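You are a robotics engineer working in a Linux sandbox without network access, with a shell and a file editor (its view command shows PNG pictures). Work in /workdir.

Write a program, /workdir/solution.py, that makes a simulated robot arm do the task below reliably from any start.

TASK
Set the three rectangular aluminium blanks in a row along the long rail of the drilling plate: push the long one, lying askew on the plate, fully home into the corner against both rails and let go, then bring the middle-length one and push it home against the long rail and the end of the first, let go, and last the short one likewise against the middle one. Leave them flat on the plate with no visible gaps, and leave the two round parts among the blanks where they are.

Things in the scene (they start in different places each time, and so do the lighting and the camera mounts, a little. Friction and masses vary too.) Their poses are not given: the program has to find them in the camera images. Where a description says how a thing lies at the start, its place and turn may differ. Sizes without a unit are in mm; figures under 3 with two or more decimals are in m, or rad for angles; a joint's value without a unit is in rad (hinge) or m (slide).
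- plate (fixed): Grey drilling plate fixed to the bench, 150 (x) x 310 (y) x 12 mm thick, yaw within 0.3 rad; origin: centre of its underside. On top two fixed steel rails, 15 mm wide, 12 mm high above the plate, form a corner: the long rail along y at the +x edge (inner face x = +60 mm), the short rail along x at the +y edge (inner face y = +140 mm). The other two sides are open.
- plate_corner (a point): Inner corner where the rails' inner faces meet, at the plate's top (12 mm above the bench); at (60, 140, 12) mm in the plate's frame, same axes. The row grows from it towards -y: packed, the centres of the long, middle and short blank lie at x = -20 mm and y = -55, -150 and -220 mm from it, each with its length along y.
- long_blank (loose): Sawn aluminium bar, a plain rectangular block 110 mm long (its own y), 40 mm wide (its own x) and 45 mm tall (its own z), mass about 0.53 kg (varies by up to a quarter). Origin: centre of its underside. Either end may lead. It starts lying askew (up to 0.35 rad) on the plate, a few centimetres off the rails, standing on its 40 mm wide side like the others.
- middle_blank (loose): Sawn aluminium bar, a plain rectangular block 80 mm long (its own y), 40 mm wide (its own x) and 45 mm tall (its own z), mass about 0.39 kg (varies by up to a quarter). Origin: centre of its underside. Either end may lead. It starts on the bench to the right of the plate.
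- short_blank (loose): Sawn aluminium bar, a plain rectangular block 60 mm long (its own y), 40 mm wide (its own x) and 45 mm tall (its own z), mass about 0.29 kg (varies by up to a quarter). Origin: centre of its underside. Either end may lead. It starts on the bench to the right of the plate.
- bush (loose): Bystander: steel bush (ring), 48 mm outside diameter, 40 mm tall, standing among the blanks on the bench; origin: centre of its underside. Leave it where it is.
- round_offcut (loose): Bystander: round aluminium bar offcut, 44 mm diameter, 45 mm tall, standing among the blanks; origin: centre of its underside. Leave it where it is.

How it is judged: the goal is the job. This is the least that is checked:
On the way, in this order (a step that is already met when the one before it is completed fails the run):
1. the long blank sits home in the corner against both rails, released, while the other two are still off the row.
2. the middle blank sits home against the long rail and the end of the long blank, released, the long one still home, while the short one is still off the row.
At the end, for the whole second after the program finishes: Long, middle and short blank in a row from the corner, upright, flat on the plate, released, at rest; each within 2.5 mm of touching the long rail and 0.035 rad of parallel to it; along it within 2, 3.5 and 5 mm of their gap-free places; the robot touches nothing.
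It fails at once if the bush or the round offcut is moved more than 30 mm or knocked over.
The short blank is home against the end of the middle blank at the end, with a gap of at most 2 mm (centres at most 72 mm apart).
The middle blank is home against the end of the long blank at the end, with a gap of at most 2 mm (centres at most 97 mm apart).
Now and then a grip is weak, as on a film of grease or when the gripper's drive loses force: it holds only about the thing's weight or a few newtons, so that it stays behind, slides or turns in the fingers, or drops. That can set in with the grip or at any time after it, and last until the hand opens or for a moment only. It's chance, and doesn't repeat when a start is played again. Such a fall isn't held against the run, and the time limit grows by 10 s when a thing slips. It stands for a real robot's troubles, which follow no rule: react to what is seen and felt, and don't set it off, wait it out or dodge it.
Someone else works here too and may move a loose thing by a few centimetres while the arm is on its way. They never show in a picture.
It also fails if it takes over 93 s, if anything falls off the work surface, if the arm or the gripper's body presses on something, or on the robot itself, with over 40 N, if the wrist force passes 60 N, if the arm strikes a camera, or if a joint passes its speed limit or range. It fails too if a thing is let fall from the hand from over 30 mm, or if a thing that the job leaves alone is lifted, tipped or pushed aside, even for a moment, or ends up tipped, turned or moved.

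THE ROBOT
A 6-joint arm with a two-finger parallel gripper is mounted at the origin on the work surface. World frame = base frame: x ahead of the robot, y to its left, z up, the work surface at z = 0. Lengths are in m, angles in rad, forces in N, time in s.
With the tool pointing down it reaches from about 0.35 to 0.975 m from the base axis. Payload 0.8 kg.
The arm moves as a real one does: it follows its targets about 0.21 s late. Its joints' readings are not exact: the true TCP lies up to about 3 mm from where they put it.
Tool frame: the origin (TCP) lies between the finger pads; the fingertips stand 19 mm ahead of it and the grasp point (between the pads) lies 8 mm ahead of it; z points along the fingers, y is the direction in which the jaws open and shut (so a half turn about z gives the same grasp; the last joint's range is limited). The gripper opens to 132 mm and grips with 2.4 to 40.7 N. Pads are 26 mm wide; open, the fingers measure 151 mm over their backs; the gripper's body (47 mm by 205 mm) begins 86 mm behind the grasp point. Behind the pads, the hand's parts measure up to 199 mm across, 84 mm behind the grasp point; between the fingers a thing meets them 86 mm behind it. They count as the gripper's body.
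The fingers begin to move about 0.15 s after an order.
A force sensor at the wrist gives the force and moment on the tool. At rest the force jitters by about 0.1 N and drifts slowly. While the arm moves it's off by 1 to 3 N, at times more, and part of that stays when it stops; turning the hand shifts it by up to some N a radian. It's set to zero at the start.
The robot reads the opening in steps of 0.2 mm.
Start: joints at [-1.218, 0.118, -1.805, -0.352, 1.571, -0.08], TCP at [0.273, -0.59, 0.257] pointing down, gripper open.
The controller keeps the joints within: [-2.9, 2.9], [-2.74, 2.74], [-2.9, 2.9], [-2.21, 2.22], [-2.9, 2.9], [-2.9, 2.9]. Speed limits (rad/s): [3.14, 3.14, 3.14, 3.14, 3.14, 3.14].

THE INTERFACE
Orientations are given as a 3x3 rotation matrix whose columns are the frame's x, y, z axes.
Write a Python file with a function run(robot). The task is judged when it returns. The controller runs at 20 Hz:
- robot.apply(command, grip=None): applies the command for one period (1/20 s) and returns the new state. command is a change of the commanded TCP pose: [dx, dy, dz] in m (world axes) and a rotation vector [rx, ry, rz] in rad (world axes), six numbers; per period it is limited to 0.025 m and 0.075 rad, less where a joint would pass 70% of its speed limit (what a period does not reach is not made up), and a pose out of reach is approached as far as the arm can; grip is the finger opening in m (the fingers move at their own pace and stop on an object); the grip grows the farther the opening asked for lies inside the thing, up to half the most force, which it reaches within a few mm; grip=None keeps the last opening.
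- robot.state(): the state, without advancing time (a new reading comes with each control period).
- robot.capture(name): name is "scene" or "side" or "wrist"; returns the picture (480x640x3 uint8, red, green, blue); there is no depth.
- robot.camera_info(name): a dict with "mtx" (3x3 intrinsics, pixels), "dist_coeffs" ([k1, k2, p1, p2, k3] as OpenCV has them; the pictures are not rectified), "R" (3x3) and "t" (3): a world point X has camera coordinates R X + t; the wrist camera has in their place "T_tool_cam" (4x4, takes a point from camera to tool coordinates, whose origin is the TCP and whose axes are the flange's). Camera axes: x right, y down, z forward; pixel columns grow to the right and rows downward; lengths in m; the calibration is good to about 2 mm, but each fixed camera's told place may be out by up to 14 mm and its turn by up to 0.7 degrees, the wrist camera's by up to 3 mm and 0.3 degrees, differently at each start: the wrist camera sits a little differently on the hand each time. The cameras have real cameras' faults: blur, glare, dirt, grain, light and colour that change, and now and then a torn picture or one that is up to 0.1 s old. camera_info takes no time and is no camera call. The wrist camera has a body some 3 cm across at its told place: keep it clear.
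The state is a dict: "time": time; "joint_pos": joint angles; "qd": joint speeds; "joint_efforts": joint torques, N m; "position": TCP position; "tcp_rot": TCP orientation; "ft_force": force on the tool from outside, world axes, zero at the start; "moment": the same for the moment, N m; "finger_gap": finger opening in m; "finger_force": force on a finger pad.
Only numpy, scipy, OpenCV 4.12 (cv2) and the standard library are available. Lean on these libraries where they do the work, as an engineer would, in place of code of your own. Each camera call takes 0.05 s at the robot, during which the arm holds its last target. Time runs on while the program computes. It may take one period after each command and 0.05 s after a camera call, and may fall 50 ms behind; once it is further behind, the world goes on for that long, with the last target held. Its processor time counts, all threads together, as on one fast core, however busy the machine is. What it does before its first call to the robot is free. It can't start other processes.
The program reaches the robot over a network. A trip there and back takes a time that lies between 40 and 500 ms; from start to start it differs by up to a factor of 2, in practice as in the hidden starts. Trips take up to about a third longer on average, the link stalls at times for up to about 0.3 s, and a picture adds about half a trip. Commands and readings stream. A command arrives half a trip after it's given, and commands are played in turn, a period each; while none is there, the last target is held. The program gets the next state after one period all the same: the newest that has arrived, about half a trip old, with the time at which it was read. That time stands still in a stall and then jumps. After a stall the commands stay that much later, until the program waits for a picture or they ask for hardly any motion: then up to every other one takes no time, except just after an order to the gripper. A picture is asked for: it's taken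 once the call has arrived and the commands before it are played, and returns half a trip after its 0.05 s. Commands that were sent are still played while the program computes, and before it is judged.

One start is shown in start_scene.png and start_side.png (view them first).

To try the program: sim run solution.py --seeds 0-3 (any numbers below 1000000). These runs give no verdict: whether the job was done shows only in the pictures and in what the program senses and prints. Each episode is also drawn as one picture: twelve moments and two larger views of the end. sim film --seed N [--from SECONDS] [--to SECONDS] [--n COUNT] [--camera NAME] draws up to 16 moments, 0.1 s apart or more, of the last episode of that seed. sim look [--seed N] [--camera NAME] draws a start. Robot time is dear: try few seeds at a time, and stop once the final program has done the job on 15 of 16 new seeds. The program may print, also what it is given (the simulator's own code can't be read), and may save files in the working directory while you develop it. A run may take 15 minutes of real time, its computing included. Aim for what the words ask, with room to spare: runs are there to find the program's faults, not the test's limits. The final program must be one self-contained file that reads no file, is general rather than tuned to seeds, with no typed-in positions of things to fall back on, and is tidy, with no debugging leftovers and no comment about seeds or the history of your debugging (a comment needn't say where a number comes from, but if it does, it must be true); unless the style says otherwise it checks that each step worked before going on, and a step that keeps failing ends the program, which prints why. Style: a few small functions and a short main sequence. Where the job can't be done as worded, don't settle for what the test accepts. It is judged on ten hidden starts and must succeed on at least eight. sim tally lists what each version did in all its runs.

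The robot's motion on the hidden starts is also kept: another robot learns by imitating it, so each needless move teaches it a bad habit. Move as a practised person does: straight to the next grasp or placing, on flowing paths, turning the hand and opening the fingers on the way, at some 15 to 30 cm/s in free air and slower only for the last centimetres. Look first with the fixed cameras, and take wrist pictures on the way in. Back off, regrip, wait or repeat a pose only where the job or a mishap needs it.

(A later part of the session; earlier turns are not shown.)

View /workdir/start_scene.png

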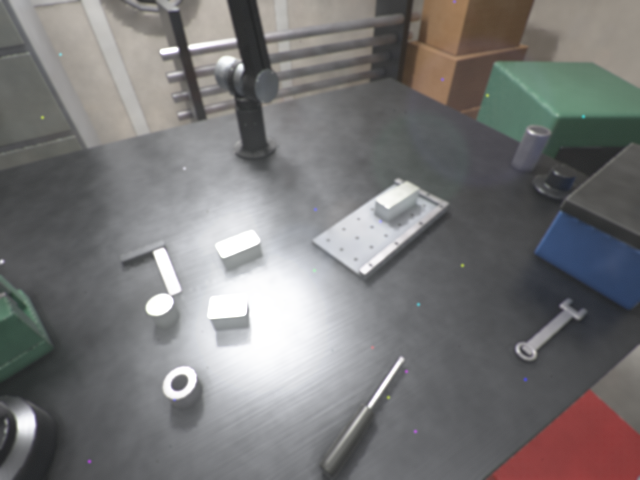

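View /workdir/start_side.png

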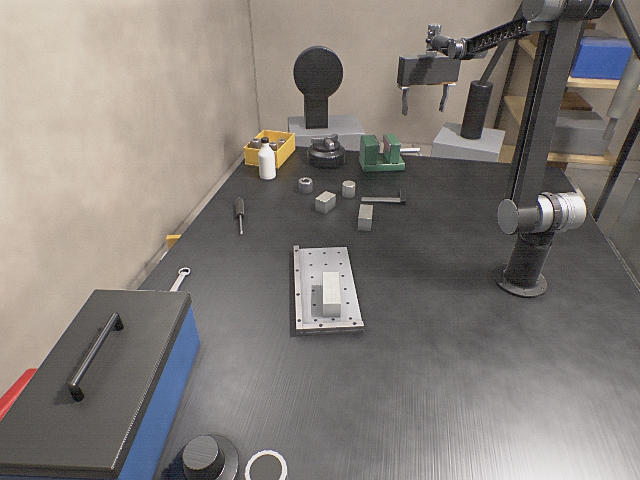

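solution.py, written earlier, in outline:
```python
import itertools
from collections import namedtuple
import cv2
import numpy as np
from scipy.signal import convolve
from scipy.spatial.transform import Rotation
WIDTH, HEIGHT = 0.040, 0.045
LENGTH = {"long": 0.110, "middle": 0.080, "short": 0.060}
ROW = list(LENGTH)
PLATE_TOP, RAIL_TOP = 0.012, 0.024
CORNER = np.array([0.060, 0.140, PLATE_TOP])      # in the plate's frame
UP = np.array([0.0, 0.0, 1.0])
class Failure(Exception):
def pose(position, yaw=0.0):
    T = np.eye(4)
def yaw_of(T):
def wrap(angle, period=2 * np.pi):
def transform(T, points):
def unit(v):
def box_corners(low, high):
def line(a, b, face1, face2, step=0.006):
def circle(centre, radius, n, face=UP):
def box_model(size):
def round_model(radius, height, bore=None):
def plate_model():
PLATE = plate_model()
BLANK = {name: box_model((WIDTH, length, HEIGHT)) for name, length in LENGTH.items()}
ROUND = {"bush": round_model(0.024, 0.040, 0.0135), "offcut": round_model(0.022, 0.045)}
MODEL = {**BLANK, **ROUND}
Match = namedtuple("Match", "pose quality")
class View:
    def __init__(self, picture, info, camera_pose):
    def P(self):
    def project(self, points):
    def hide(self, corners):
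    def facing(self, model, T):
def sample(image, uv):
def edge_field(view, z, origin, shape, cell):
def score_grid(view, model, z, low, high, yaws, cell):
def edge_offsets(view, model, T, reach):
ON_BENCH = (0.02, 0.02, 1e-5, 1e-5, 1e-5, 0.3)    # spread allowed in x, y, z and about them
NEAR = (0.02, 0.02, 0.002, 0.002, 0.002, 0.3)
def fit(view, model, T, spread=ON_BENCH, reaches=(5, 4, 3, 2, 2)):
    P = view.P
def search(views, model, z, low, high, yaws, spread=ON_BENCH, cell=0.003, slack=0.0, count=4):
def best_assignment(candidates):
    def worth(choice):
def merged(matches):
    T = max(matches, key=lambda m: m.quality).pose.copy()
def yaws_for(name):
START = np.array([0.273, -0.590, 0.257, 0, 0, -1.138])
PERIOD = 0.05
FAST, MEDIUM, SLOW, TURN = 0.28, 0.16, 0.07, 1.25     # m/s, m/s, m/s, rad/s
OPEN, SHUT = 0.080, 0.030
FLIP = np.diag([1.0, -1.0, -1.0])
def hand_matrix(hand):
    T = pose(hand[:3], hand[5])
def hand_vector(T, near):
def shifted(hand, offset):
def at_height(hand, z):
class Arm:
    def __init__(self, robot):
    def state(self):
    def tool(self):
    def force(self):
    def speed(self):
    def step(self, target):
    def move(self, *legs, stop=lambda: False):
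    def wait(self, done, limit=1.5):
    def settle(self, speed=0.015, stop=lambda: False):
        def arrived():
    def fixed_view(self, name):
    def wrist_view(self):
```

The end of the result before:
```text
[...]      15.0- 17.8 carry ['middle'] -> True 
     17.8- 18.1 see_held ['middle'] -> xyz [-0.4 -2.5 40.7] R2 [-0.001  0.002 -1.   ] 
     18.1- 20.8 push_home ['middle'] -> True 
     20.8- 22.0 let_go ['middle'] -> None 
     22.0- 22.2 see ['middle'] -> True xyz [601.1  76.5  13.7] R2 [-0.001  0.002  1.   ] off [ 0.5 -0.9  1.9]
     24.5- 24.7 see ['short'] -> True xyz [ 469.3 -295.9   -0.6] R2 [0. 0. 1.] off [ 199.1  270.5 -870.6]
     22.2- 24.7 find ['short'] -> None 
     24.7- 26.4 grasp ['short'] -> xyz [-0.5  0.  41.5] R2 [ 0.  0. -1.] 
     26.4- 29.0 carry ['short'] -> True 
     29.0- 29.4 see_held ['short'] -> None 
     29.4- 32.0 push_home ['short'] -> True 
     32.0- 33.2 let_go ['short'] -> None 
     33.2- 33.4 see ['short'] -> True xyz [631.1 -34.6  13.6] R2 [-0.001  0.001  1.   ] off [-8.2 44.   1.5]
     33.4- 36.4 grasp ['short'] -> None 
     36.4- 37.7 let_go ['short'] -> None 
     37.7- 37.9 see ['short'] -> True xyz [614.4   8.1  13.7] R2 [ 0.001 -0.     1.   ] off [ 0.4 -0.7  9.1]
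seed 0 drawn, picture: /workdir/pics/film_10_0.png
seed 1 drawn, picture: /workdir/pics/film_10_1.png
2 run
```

```bash
cd /workdir; cat > show.py <<'E'
import sys,pickle,cv2,numpy as np,viz
import solution as S
L=pickle.load(open(f'data/r_{sys.argv[1]}.pkl','rb'))
idx=[int(a) for a in sys.argv[2:]] or range(len(L['pics']))
ims=[]
class Fake:
    def __init__(s,p): s.p=p
    def state(s): return s.p[2]
    def capture(s,n): return s.p[1]
    def camera_info(s,n): return L['info'][n]
for i in idx:
    p=L['pics'][i];n=p[0];a=S.Arm(Fake(p))
    v=a.wrist_view() if n=='wrist' else a.fixed_view(n)
    v.camera_pose=np.eye(4);best={}
    for k,nm,T,q,f,mod in L['fits']:
        if (k==i or (n=='scene' and k==i+1)) and f==v.K[0,0] and q>best.get(nm,(0,))[0]: best[nm]=(q,T,mod)
    M={**S.MODEL,'plate':S.PLATE}
    im=viz.draw(v,[(M.get(nm,mod),T,(0,0,255) if nm=='plate' else (255,80,0) if nm!='short' else (0,200,0)) for nm,(q,T,mod) in best.items()])
    cv2.putText(im,f"{i} {p[3]} t{p[2]['time']:.1f} "+' '.join(f'{k[:3]}{b[0]:.2f}' for k,b in best.items()),(5,20),0,.6,(0,255,255),2);ims.append(im)
while len(ims)%3: ims.append(ims[0]*0)
cv2.imwrite('m0.png',np.vstack([np.hstack(ims[i:i+3]) for i in range(0,len(ims),3)]))
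E
cat > steps.py <<'E'
import sys,pickle,numpy as np
np.set_printoptions(precision=1,suppress=True,linewidth=220,floatmode='fixed')
L=pickle.load(open(f'data/r_{sys.argv[1]}.pkl','rb'));c=L['plate'];R=c[:3,:3]
for t,p,o,s in L['steps'][::int(sys.argv[4]) if len(sys.argv)>4 else 2]:
    if float(sys.argv[2])<=s['time']<=float(sys.argv[3]): print(t[:5],round(s['time'],2),(p[:3]-c[:3,3])@R*1e3,(s['position']-c[:3,3])@R*1e3,'F',s['ft_force']@R,'tl',s['tcp_rot'][:2,2]@R[:2,:2]*1e3,round(s['finger_gap']*1e3,1),round(s['finger_force'],1))
E
python3 show.py 238774; cp m0.png m1.png; python3 show.py 274041 3 4 7 10 11 12 13 14; python3 steps.py 274041 18 22;python3 steps.py 274041 29 37.5
```

View /workdir/m1.png

View /workdir/m0.png

```text
push_ 18.1 [ 32.0 -22.9  71.6] [ 31.2 -28.6  72.4] F [ 0.2 -0.5 -3.5] tl [ 0.1 -8.2] 40.0 20.3
push_ 18.2 [ 31.9 -22.7  70.0] [ 31.7 -24.8  72.4] F [ 0.2 -0.3 -3.1] tl [1.8 1.1] 40.0 20.3
push_ 18.3 [ 31.8 -22.3  65.5] [ 32.0 -21.9  72.1] F [ 0.1  0.2 -3.6] tl [2.5 5.9] 40.0 20.3
push_ 18.4 [ 31.6 -21.7  59.7] [ 32.0 -21.4  71.1] F [ 0.1 -0.4 -3.4] tl [ 1.7 -2.4] 40.0 20.3
push_ 18.5 [ 31.8 -19.9  55.1] [ 32.1 -20.0  68.3] F [-0.8  0.2 -2.7] tl [ 1.9 -0.6] 40.0 20.3
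push_ 18.6 [ 32.6 -16.4  53.0] [ 31.7 -18.6  63.5] F [-0.7  0.4 -3.5] tl [1.2 5.1] 40.0 20.3
push_ 18.69 [ 33.2 -13.8  52.6] [ 31.2 -19.2  59.1] F [-0.1 -0.5 -3.4] tl [-0.9  0.7] 40.0 20.3
push_ 18.8 [ 33.4 -13.3  52.5] [ 31.3 -19.7  55.7] F [-0.2 -0.2 -3.8] tl [-2.1 -5.6] 40.0 20.3
push_ 18.9 [ 33.4 -10.8  52.5] [ 31.8 -18.8  54.2] F [-0.3 -0.7 -2.9] tl [-1.4 -6.3] 40.0 20.3
push_ 19.0 [33.4 -8.3 52.5] [ 32.0 -16.6  53.2] F [-0.5 -0.1 -3.9] tl [-1.4 -2.0] 40.0 20.3
push_ 19.1 [33.4 -5.8 52.5] [ 32.4 -14.0  52.9] F [-0.3  0.1 -3.8] tl [-0.8  1.7] 40.0 20.3
push_ 19.2 [33.4 -3.3 52.5] [ 32.6 -11.0  52.9] F [-0.7 -0.2 -3.3] tl [-0.1  7.3] 40.0 20.3
push_ 19.3 [33.4 -0.8 52.5] [ 32.8 -10.0  53.0] F [-0.2 -0.9 -3.8] tl [0.2 6.4] 40.0 20.3
push_ 19.4 [33.4  1.7 52.5] [32.8 -9.9 53.0] F [-0.0 -2.4 -3.7] tl [0.0 5.4] 40.0 20.3
push_ 19.49 [33.4  4.2 52.4] [32.8 -9.9 53.0] F [-0.2 -3.9 -3.1] tl [-0.6  4.2] 40.0 20.3
push_ 19.6 [33.9  5.4 52.4] [32.7 -9.8 53.1] F [-0.4 -6.0 -2.8] tl [-1.6  2.9] 40.0 20.3
push_ 19.7 [34.9  5.4 52.4] [32.7 -9.8 53.1] F [-0.6 -7.5 -2.7] tl [-2.2  1.6] 40.0 20.3
push_ 19.8 [35.9  5.4 52.4] [32.6 -9.8 53.1] F [-0.4 -8.2 -2.6] tl [-2.7  1.2] 40.0 20.3
push_ 19.9 [36.9  5.4 52.4] [32.6 -9.8 53.1] F [-0.6 -8.1 -2.9] tl [-3.0  1.2] 40.0 20.3
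push_ 20.0 [37.9  5.4 52.4] [32.6 -9.8 52.8] F [-0.5 -8.1 -2.1] tl [-3.6  1.2] 40.0 20.3
push_ 20.1 [38.9  5.4 52.4] [32.4 -9.8 51.9] F [-0.4 -8.1 -2.6] tl [-5.1  1.3] 40.0 20.3
push_ 20.2 [39.9  5.4 52.4] [32.4 -9.8 51.2] F [-0.8 -7.6 -1.6] tl [-7.3  1.4] 40.0 20.3
push_ 20.3 [40.9  5.4 52.4] [33.0 -9.8 51.1] F [-3.1 -8.0 -0.3] tl [-8.0  0.9] 40.0 20.3
push_ 20.4 [41.9  5.4 52.4] [33.9 -9.8 51.2] F [-3.1 -8.0 -0.2] tl [-8.1  1.0] 40.0 20.3
push_ 20.5 [42.9  5.4 52.4] [34.9 -9.8 51.2] F [-2.6 -7.9 -0.0] tl [-8.1  1.0] 40.0 20.3
push_ 20.6 [43.9  5.4 52.4] [35.9 -9.8 51.2] F [-3.0 -8.0  0.2] tl [-8.0  1.0] 40.0 20.3
push_ 20.7 [44.9  5.4 52.4] [36.9 -9.8 51.2] F [-2.6 -8.2  0.8] tl [-8.0  1.1] 40.0 20.3
let_g 20.8 [45.4  5.4 52.4] [37.2 -9.7 51.1] F [-7.5 -8.1  5.1] tl [-9.8  0.4] 40.0 20.3
let_g 20.9 [45.4  5.4 52.4] [37.3 -9.7 51.2] F [-11.1  -8.1   8.3] tl [-11.6  -0.2] 40.0 20.3
let_g 21.0 [45.4  5.4 52.4] [38.0 -8.2 51.0] F [-6.6 -7.2  2.7] tl [-10.3   6.9] 41.5 2.8
let_g 21.1 [45.4  5.4 52.7] [43.0 15.8 52.3] F [-0.2  0.5 -0.0] tl [ 3.7 78.7] 57.5 0.0
let_g 21.2 [45.1  5.5 56.9] [45.4 18.2 53.8] F [-0.5  2.3 -1.6] tl [ 5.8 71.8] 75.4 0.0
let_g 21.3 [44.2  5.8 68.3] [44.8 12.5 53.2] F [0.5 2.1 0.0] tl [ 2.9 69.7] 79.5 0.0
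let_g 21.4 [43.0  6.2 83.5] [44.0  5.6 53.2] F [ 0.1 -0.5 -0.1] tl [-4.0 48.7] 80.0 0.0
let_g 21.5 [41.9  6.6 98.8] [41.7  9.3 57.7] F [-1.0  0.3 -1.3] tl [-10.3  50.5] 80.0 0.0
let_g 21.6 [ 41.0   6.8 110.2] [42.5  7.4 71.6] F [-2.1 -1.1 -0.2] tl [-6.1 28.0] 80.0 0.0
let_g 21.7 [ 40.7   6.9 114.3] [42.9  7.8 87.4] F [-0.3 -0.2  1.0] tl [-0.8 22.0] 80.0 0.0
let_g 21.8 [ 40.6   7.0 114.6] [ 42.3   7.1 100.7] F [-0.1  0.5  1.2] tl [ 1.6 11.0] 80.0 0.0
let_g 21.9 [ 40.6   7.0 114.6] [ 41.7   7.3 109.0] F [-1.4 -0.4  0.8] tl [2.5 5.2] 80.0 0.0
let_g 22.0 [ 40.6   7.0 114.6] [ 40.6   7.5 112.2] F [-0.6 -0.2 -0.2] tl [0.5 2.4] 80.0 0.0
push_ 29.43 [ 31.7 -94.8  71.6] [ 30.6 -98.1  72.2] F [-0.5  0.1 -2.4] tl [ 0.2 -3.5] 40.0 20.3
push_ 29.52 [ 32.0 -94.2  69.9] [ 30.9 -96.9  72.2] F [-0.4  0.1 -2.5] tl [ 0.4 -2.8] 40.0 20.3
push_ 29.62 [ 32.9 -92.4  65.2] [ 31.3 -95.5  72.0] F [-0.2 -0.2 -2.5] tl [ 1.2 -1.1] 40.0 20.3
push_ 29.73 [ 34.1 -89.8  59.4] [ 31.9 -94.4  70.9] F [-0.4  0.0 -2.3] tl [ 1.9 -1.2] 40.0 20.3
push_ 29.82 [ 35.3 -86.0  55.9] [ 32.7 -93.1  67.8] F [-0.3 -0.3 -2.4] tl [ 1.5 -1.6] 40.0 20.3
push_ 29.93 [ 36.3 -82.4  54.9] [ 33.5 -91.1  63.4] F [-0.3 -0.4 -2.1] tl [ 0.5 -1.7] 40.0 20.3
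push_ 30.02 [ 36.7 -81.0  54.7] [ 34.5 -88.3  59.7] F [-0.4 -0.6 -2.5] tl [ 0.1 -1.2] 40.0 20.3
push_ 30.12 [ 36.7 -79.6  54.7] [ 35.6 -85.0  57.5] F [-0.2  0.4 -2.5] tl [ 0.6 -0.1] 40.0 20.3
push_ 30.23 [ 36.7 -77.1  54.7] [ 36.5 -81.7  56.3] F [ 0.1  0.2 -2.8] tl [1.8 4.3] 40.0 20.3
push_ 30.32 [ 36.7 -74.6  54.6] [ 36.8 -80.4  56.0] F [-0.4  0.2 -2.8] tl [1.3 2.4] 40.0 20.3
push_ 30.43 [ 36.7 -72.1  54.6] [ 36.7 -80.1  55.9] F [ 0.4 -0.0 -2.8] tl [ 0.2 -0.7] 40.0 20.3
push_ 30.52 [ 36.7 -69.6  54.6] [ 36.8 -80.1  56.0] F [-0.1 -0.7 -2.8] tl [1.3 1.8] 40.0 20.3
push_ 30.62 [ 36.7 -67.1  54.6] [ 36.9 -80.0  56.1] F [ 0.1 -2.1 -2.5] tl [ 0.4 -0.2] 40.0 20.3
push_ 30.73 [ 36.7 -64.6  54.6] [ 36.9 -80.0  56.1] F [ 0.6 -3.9 -2.8] tl [-0.8 -0.5] 40.0 20.3
push_ 30.82 [ 37.2 -63.4  54.6] [ 36.8 -79.9  56.1] F [ 1.0 -5.8 -2.8] tl [-2.1 -1.0] 40.0 20.3
push_ 30.93 [ 38.2 -63.4  54.6] [ 36.7 -79.9  56.1] F [ 1.0 -7.2 -2.3] tl [-3.2 -2.1] 40.0 20.3
push_ 31.02 [ 39.2 -63.4  54.6] [ 36.6 -79.9  56.1] F [ 0.7 -7.8 -2.4] tl [-3.9 -2.5] 40.0 20.3
push_ 31.12 [ 40.2 -63.4  54.6] [ 36.5 -79.9  56.1] F [ 1.0 -8.1 -2.0] tl [-4.5 -2.6] 40.0 20.3
push_ 31.23 [ 41.2 -63.4  54.6] [ 36.5 -79.9  56.1] F [ 1.1 -8.3 -1.6] tl [-5.0 -2.8] 40.0 20.3
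push_ 31.32 [ 42.2 -63.4  54.6] [ 36.4 -79.9  56.1] F [ 0.2 -8.2 -2.4] tl [-6.5 -2.9] 40.0 20.3
push_ 31.43 [ 43.2 -63.4  54.6] [ 36.7 -79.9  56.0] F [-0.9 -8.3 -1.0] tl [-7.7 -3.0] 40.0 20.3
push_ 31.52 [ 44.2 -63.4  54.6] [ 37.0 -79.9  55.8] F [-1.4 -8.2 -0.9] tl [-8.9 -3.2] 40.0 20.3
push_ 31.62 [ 45.2 -63.4  54.6] [ 37.4 -79.9  55.4] F [-2.9 -8.0 -0.5] tl [-10.9  -3.3] 40.0 20.3
push_ 31.73 [ 46.2 -63.4  54.6] [ 37.5 -79.9  54.6] F [-4.0 -7.9 -0.1] tl [-13.4  -3.5] 40.0 20.3
push_ 31.82 [ 47.2 -63.4  54.6] [ 37.5 -79.9  53.9] F [-4.6 -7.6  0.0] tl [-15.9  -3.6] 40.0 20.3
push_ 31.93 [ 48.2 -63.4  54.6] [ 37.6 -79.9  53.1] F [-5.1 -7.7 -0.5] tl [-18.4  -3.8] 40.0 20.3
let_g 32.02 [ 48.7 -63.4  54.6] [ 37.7 -79.9  52.4] F [-5.8 -7.4 -0.1] tl [-20.9  -3.9] 40.0 20.3
let_g 32.12 [ 48.7 -63.4  54.6] [ 37.8 -79.9  51.6] F [-7.4 -7.5  1.7] tl [-23.3  -4.0] 40.0 20.3
let_g 32.23 [ 48.7 -63.4  54.6] [ 38.6 -79.1  51.8] F [-7.7 -7.7  1.1] tl [-21.3  -0.8] 41.5 3.1
let_g 32.33 [ 48.7 -63.4  54.9] [ 45.6 -62.1  54.1] F [-2.0  0.9 -0.3] tl [ 0.2 57.2] 57.5 0.9
let_g 32.42 [ 48.2 -64.0  59.1] [ 50.4 -54.4  57.1] F [-0.1  0.8 -0.1] tl [ 7.2 58.0] 75.4 0.0
let_g 32.52 [ 46.9 -65.4  70.4] [ 50.3 -52.6  56.6] F [ 0.3 -0.2 -0.4] tl [ 5.9 60.5] 79.5 0.0
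let_g 32.62 [ 45.2 -67.3  85.5] [ 49.0 -55.6  56.2] F [ 0.5  1.2 -0.3] tl [ 0.8 60.9] 80.0 0.0
let_g 32.73 [ 43.5 -69.2 100.7] [ 45.0 -62.0  60.0] F [-0.5 -0.2 -0.6] tl [-10.7  39.7] 80.0 0.0
let_g 32.83 [ 42.2 -70.7 112.0] [ 45.1 -66.7  73.9] F [ 0.2 -0.3 -0.3] tl [-5.2 28.6] 80.0 0.0
let_g 32.92 [ 41.8 -71.2 116.1] [ 44.7 -69.4  89.3] F [-0.0  0.2  0.8] tl [ 0.1 24.0] 80.0 0.0
let_g 33.02 [ 41.7 -71.2 116.4] [ 43.8 -70.5 102.5] F [-0.9  0.9  1.1] tl [ 2.2 12.5] 80.0 0.0
let_g 33.12 [ 41.7 -71.2 116.4] [ 43.2 -70.2 110.9] F [-1.0  0.2  0.3] tl [ 4.1 10.8] 80.0 0.0
let_g 33.23 [ 41.7 -71.2 116.4] [ 41.7 -71.6 114.0] F [-0.5 -0.2  1.1] tl [0.5 2.1] 80.0 0.0
grasp 33.53 [ 41.9 -72.7 116.0] [ 40.9 -72.1 116.2] F [-0.9  0.4 -0.2] tl [-1.2 -0.9] 80.0 0.0
grasp 33.63 [ 42.8 -80.3 114.1] [ 41.0 -72.2 116.4] F [-0.6 -0.4  0.3] tl [-1.0 -1.1] 80.0 0.0
grasp 33.73 [ 44.4 -94.0 110.6] [ 41.4 -72.3 116.7] F [-0.8  0.1 -0.0] tl [-0.4 -0.9] 80.0 0.0
grasp 33.83 [  46.1 -108.9  106.6] [ 43.0 -73.1 118.1] F [-0.5  0.1  0.1] tl [ 3.0 -0.9] 80.0 0.0
grasp 33.93 [  47.4 -120.0  100.4] [ 46.1 -79.0 116.9] F [-0.8  0.1  1.2] tl [8.5 7.5] 80.0 0.0
grasp 34.03 [  47.9 -124.0   90.4] [ 45.5 -98.2 111.9] F [-0.9 -0.6 -0.4] tl [ 3.1 -1.7] 80.0 0.0
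grasp 34.13 [  47.9 -124.3   79.7] [  45.7 -115.1  106.1] F [-0.6 -0.7 -0.1] tl [ 3.1 -1.0] 80.0 0.0
grasp 34.23 [  48.0 -124.3   71.8] [  46.5 -122.5   97.7] F [-0.8 -1.0  0.7] tl [ 2.2 -0.5] 80.0 0.0
grasp 34.33 [  48.0 -124.3   65.4] [  48.1 -122.2   88.2] F [-1.0 -0.5  0.0] tl [2.9 6.4] 80.0 0.0
grasp 34.43 [  48.0 -124.3   59.3] [  50.2 -124.6   81.6] F [-0.2 -0.6 -0.1] tl [5.9 1.2] 80.0 0.0
grasp 34.53 [  48.0 -124.3   54.7] [  51.1 -126.4   75.1] F [0.2 0.3 0.5] tl [ 6.1 -4.9] 80.0 0.0
grasp 34.63 [  48.0 -124.3   53.0] [  50.5 -126.4   68.0] F [-0.6 -0.1  1.7] tl [ 4.7 -5.4] 80.0 0.0
grasp 34.73 [  48.0 -124.3   52.9] [  48.8 -125.6   60.8] F [-0.6 -0.4 -0.4] tl [ 0.9 -3.2] 80.0 0.0
grasp 34.83 [  48.0 -124.3   52.9] [  48.3 -125.2   57.1] F [-0.4 -0.3  0.0] tl [ 0.8 -2.1] 80.0 0.0
grasp 34.93 [  48.0 -124.3   52.9] [  48.1 -125.0   55.2] F [-0.4 -0.6  0.4] tl [ 0.7 -1.4] 80.0 0.0
grasp 35.03 [  48.0 -124.3   52.9] [  47.9 -124.8   54.4] F [-0.6 -0.3  0.3] tl [ 0.7 -1.0] 80.0 0.0
grasp 35.13 [  48.0 -124.3   52.9] [  47.8 -124.7   54.0] F [-0.5  0.1  0.4] tl [ 0.7 -0.6] 71.7 0.0
grasp 35.23 [  48.0 -124.3   52.9] [  47.7 -124.7   53.7] F [-0.4  0.2  0.5] tl [ 0.4 -0.4] 52.8 0.0
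grasp 35.33 [  48.0 -124.3   52.9] [  47.6 -124.6   53.6] F [-0.5 -0.1  0.6] tl [ 0.3 -0.2] 34.4 0.0
grasp 35.43 [  48.0 -124.3   52.9] [  47.6 -124.6   53.5] F [-0.6  0.1  0.7] tl [ 0.2 -0.1] 30.6 0.0
grasp 35.53 [  48.0 -124.3   52.9] [  47.6 -124.5   53.4] F [-0.5 -0.3  0.4] tl [ 0.1 -0.0] 30.1 0.0
grasp 35.63 [  48.0 -124.3   52.9] [  47.5 -124.5   53.4] F [-0.4 -0.2  0.4] tl [ 0.1 -0.0] 30.1 0.0
grasp 35.73 [  48.0 -124.3   52.9] [  47.5 -124.5   53.4] F [-0.4 -0.0  0.4] tl [0.1 0.0] 30.1 0.0
grasp 35.83 [  48.0 -124.3   52.9] [  47.5 -124.5   53.4] F [-0.7  0.4  0.4] tl [0.1 0.0] 30.1 0.0
grasp 35.93 [  48.0 -124.3   52.9] [  47.5 -124.5   53.4] F [-0.5  0.0  0.6] tl [ 0.1 -0.0] 30.1 0.0
grasp 36.03 [  48.0 -124.3   52.9] [  47.5 -124.5   53.4] F [-0.6 -0.0  0.6] tl [ 0.0 -0.0] 30.1 0.0
grasp 36.13 [  48.0 -124.3   52.9] [  47.5 -124.5   53.4] F [-0.6  0.2  0.7] tl [0.0 0.0] 30.1 0.0
grasp 36.23 [  48.0 -124.3   52.9] [  47.5 -124.5   53.4] F [-0.5  0.1  0.6] tl [0.1 0.0] 30.1 0.0
grasp 36.33 [  48.0 -124.3   52.9] [  47.5 -124.5   53.4] F [-0.7 -0.1  0.5] tl [0.0 0.0] 30.1 0.0
let_g 36.43 [  48.0 -124.3   52.9] [  47.5 -124.5   53.4] F [-0.7 -0.0  0.5] tl [ 0.0 -0.0] 30.1 0.0
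let_g 36.53 [  48.0 -124.3   52.9] [  47.5 -124.5   53.4] F [-0.7  0.2  0.5] tl [0.0 0.1] 30.1 0.0
let_g 36.63 [  48.0 -124.3   52.9] [  47.5 -124.5   53.4] F [-0.9  0.2  0.5] tl [0.1 0.1] 31.4 0.0
let_g 36.73 [  48.0 -124.3   52.9] [  47.6 -124.5   53.4] F [-0.6 -0.0  0.5] tl [0.1 0.1] 47.4 0.0
let_g 36.83 [  48.0 -124.3   54.3] [  47.5 -124.5   53.4] F [-0.7 -0.1  0.5] tl [0.1 0.2] 67.5 0.0
let_g 36.93 [  47.9 -124.3   61.5] [  47.5 -124.5   53.4] F [-0.6  0.1  0.5] tl [0.1 0.1] 78.5 0.0
let_g 37.03 [  47.8 -124.4   74.4] [  47.5 -124.5   53.3] F [-0.5 -0.3  0.8] tl [-0.3  0.3] 79.8 0.0
let_g 37.13 [  47.7 -124.4   88.7] [  44.6 -123.7   53.2] F [-0.8  0.0 -1.3] tl [-10.4   3.5] 80.0 0.0
let_g 37.23 [  47.6 -124.5  102.8] [  43.8 -123.5   61.5] F [-0.9 -0.5  0.1] tl [-10.9   3.2] 80.0 0.0
let_g 37.33 [  47.5 -124.5  113.3] [  42.7 -123.0   73.2] F [-1.1  1.1 -0.3] tl [-12.3   4.2] 80.0 0.0
let_g 37.43 [  47.5 -124.5  117.1] [  44.5 -123.7   88.8] F [0.2 0.5 1.7] tl [-6.6  2.0] 80.0 0.0
Traceback (most recent call last):
  File "/workdir/show.py", line 12, in <module>
    p=L['pics'][i];n=p[0];a=S.Arm(Fake(p))
      ~~~~~~~~~^^^
IndexError: list index out of range
```

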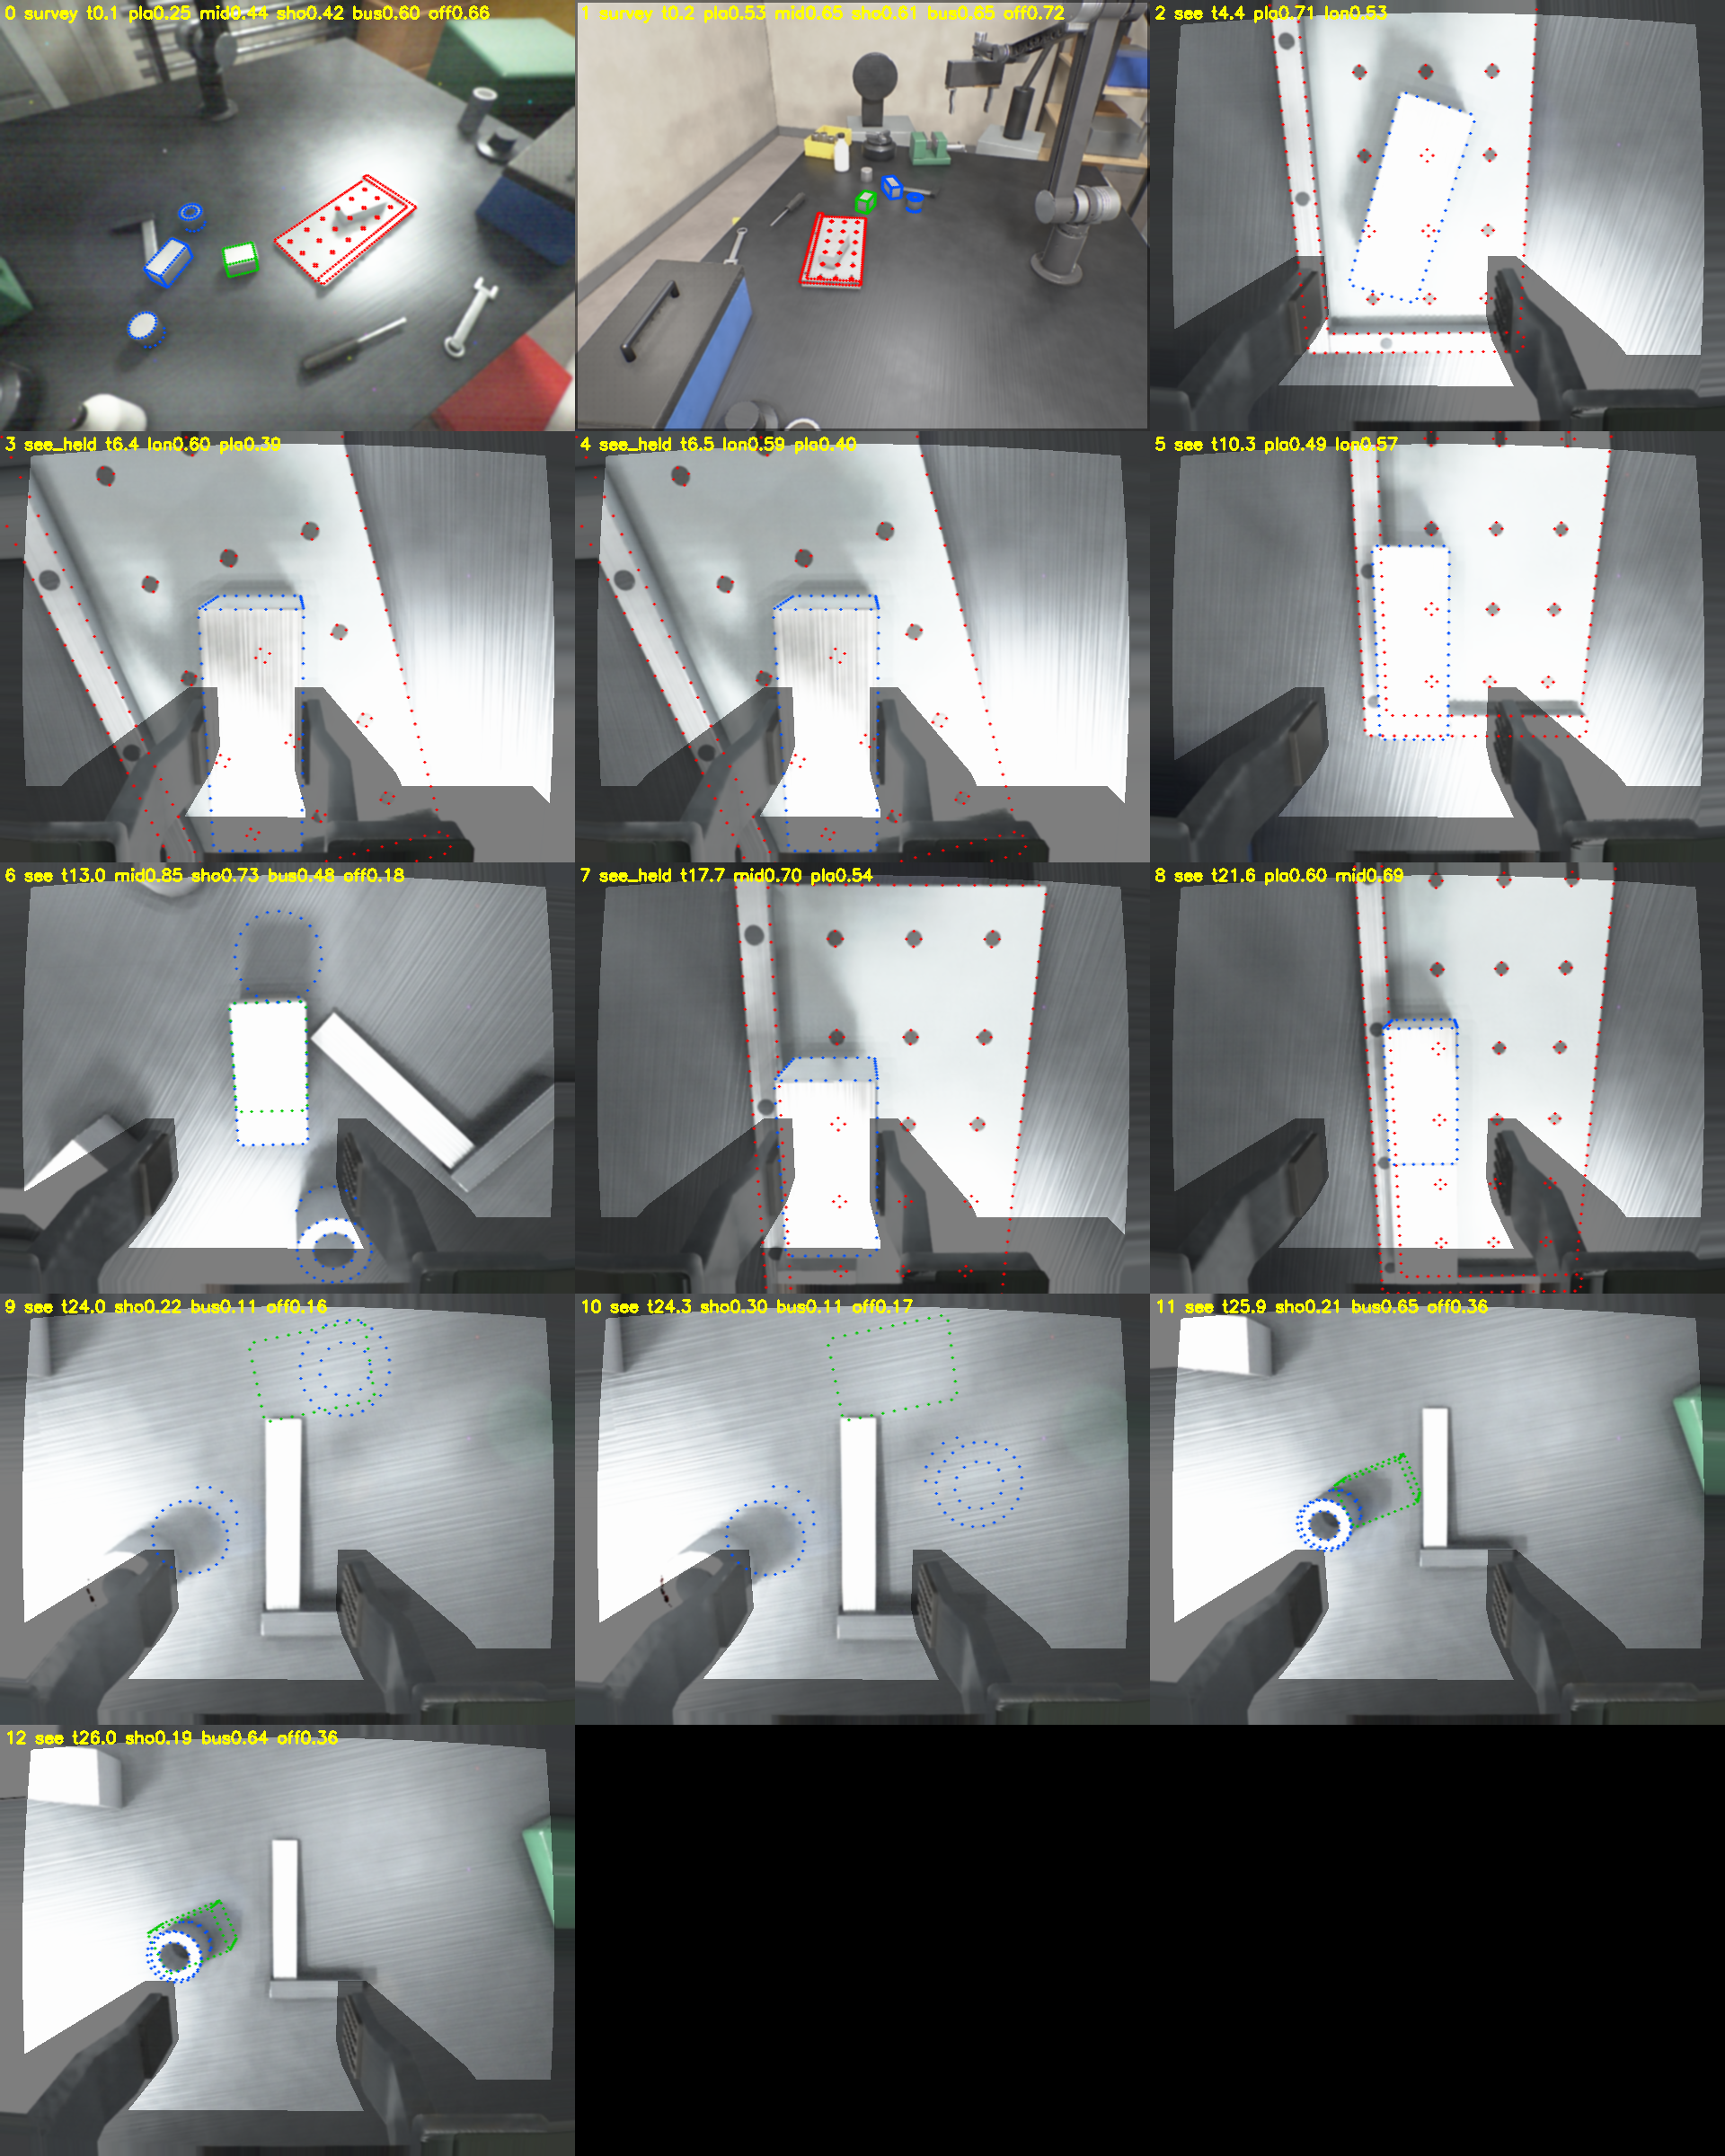

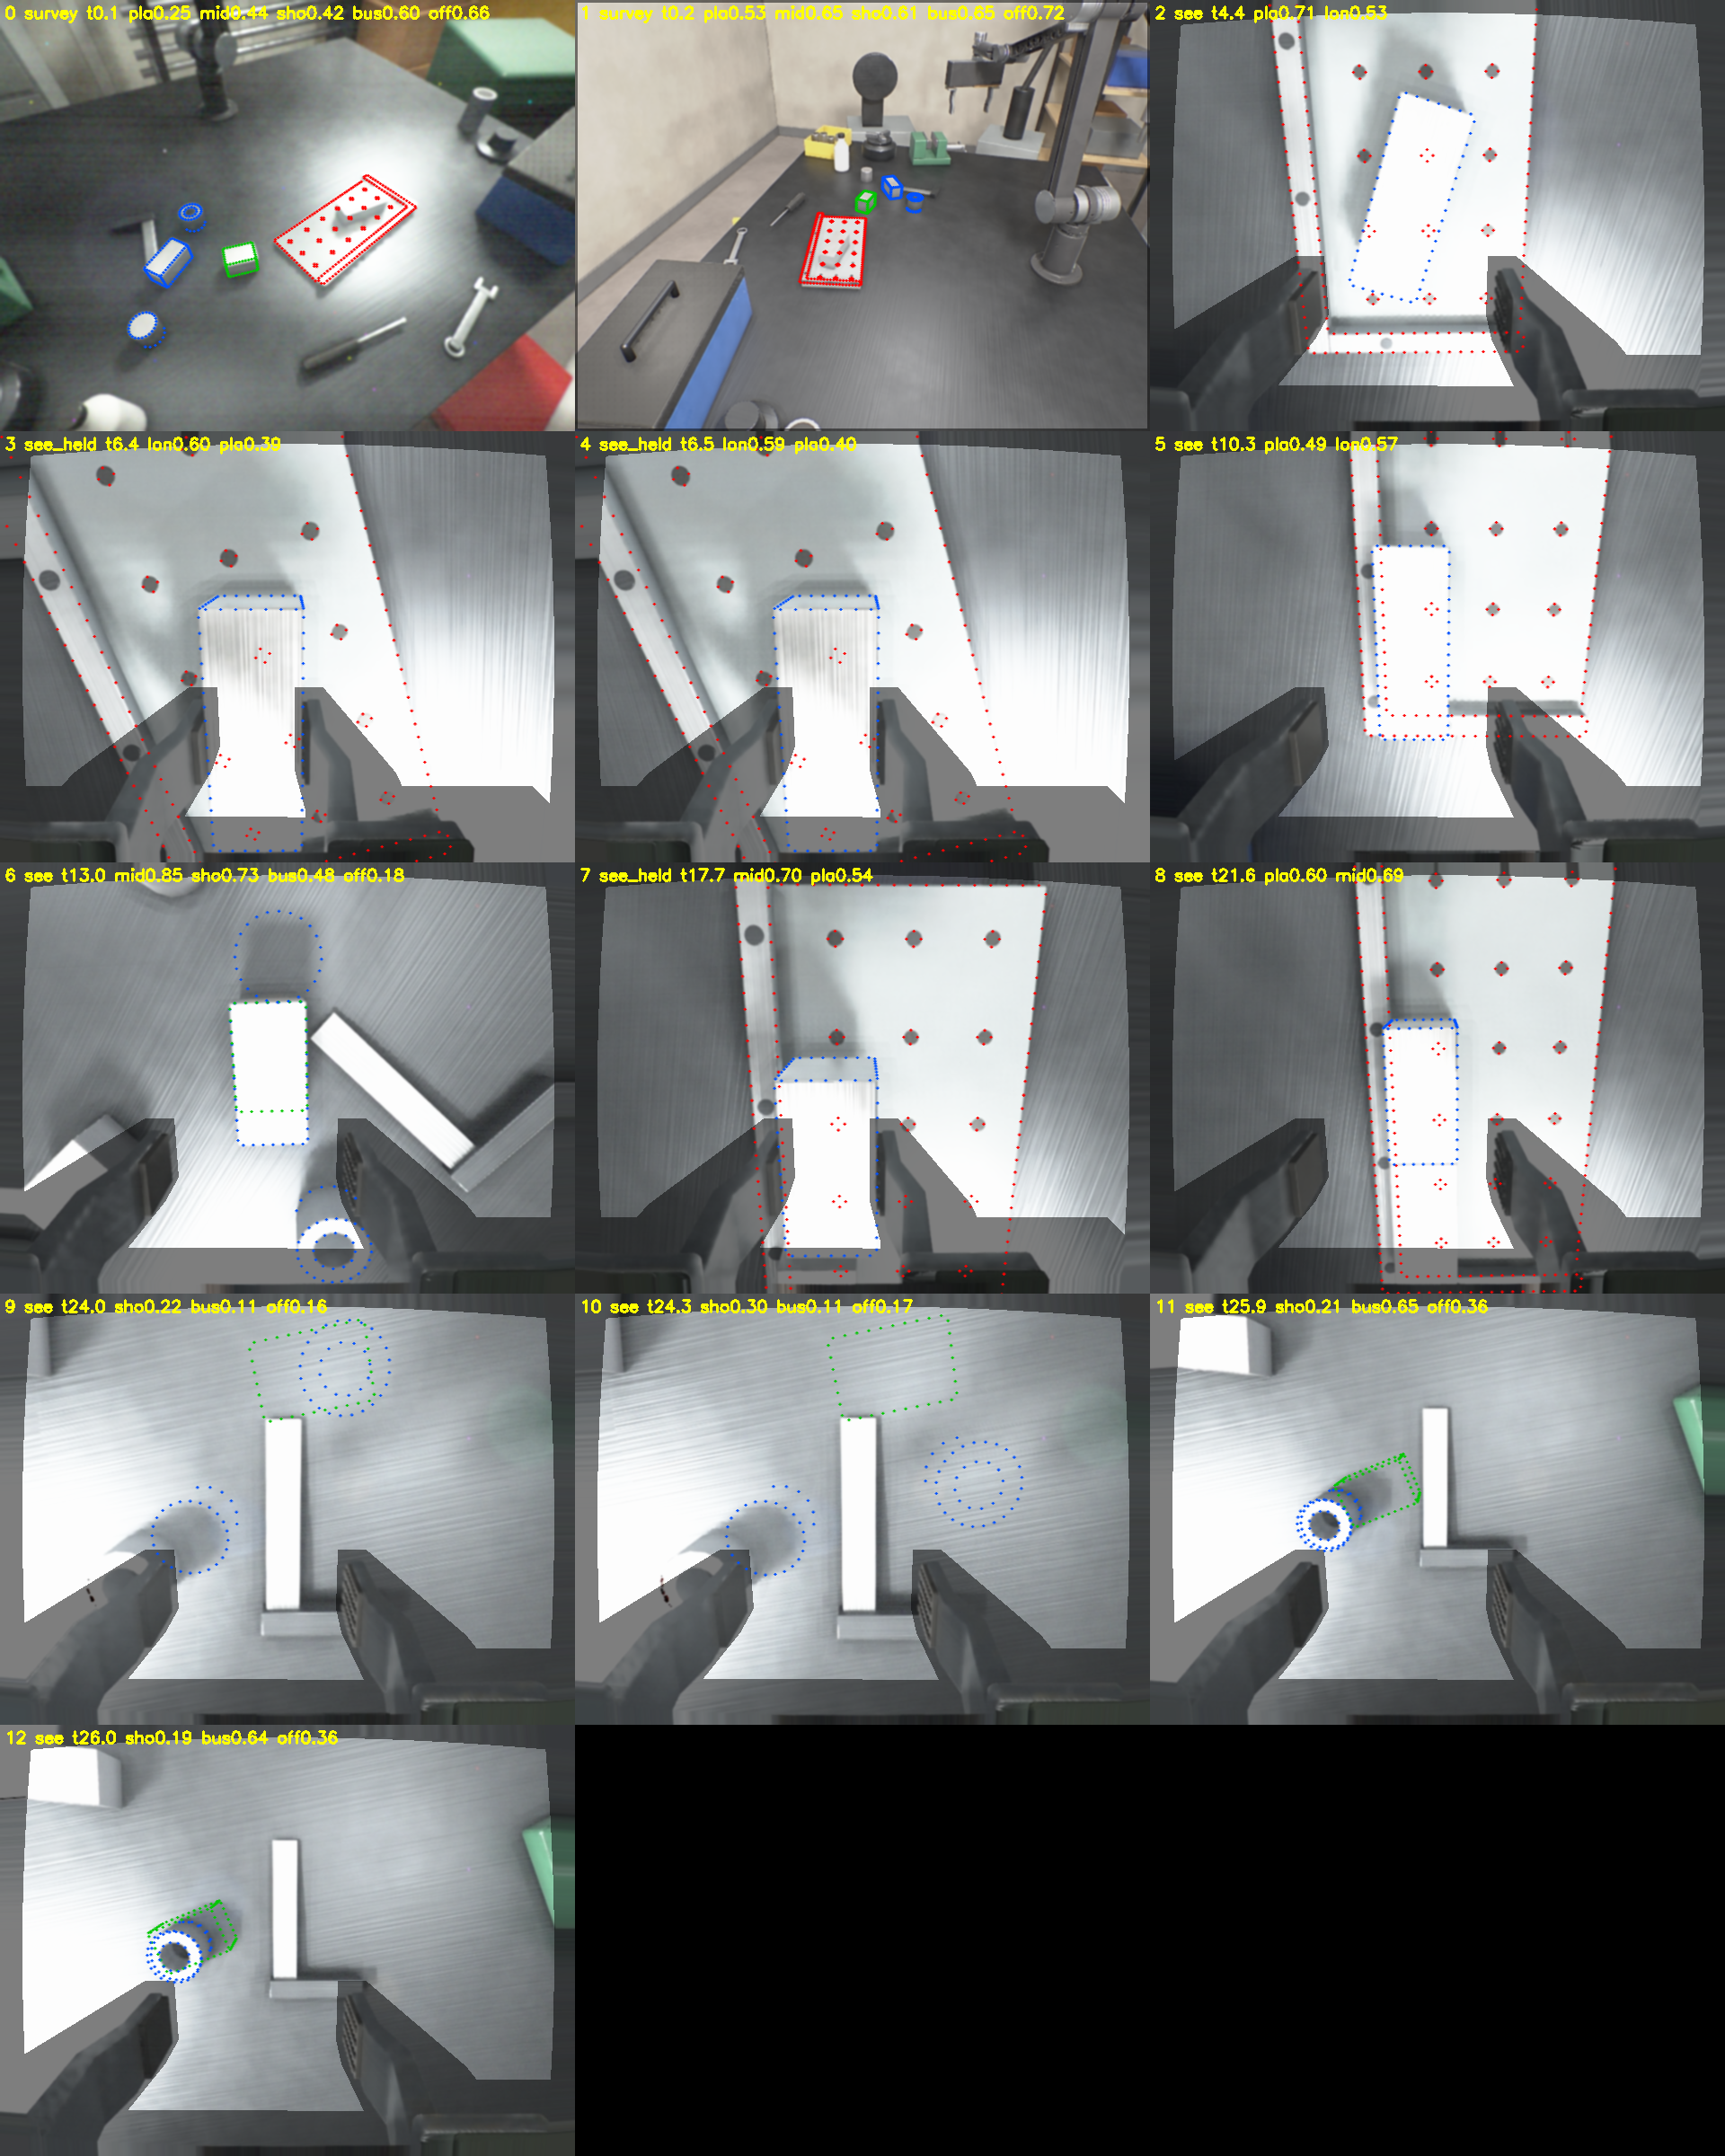

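```bash
cd /workdir; python3 show.py 274041 5 7 9 11 12 13
```

View /workdir/m0.png

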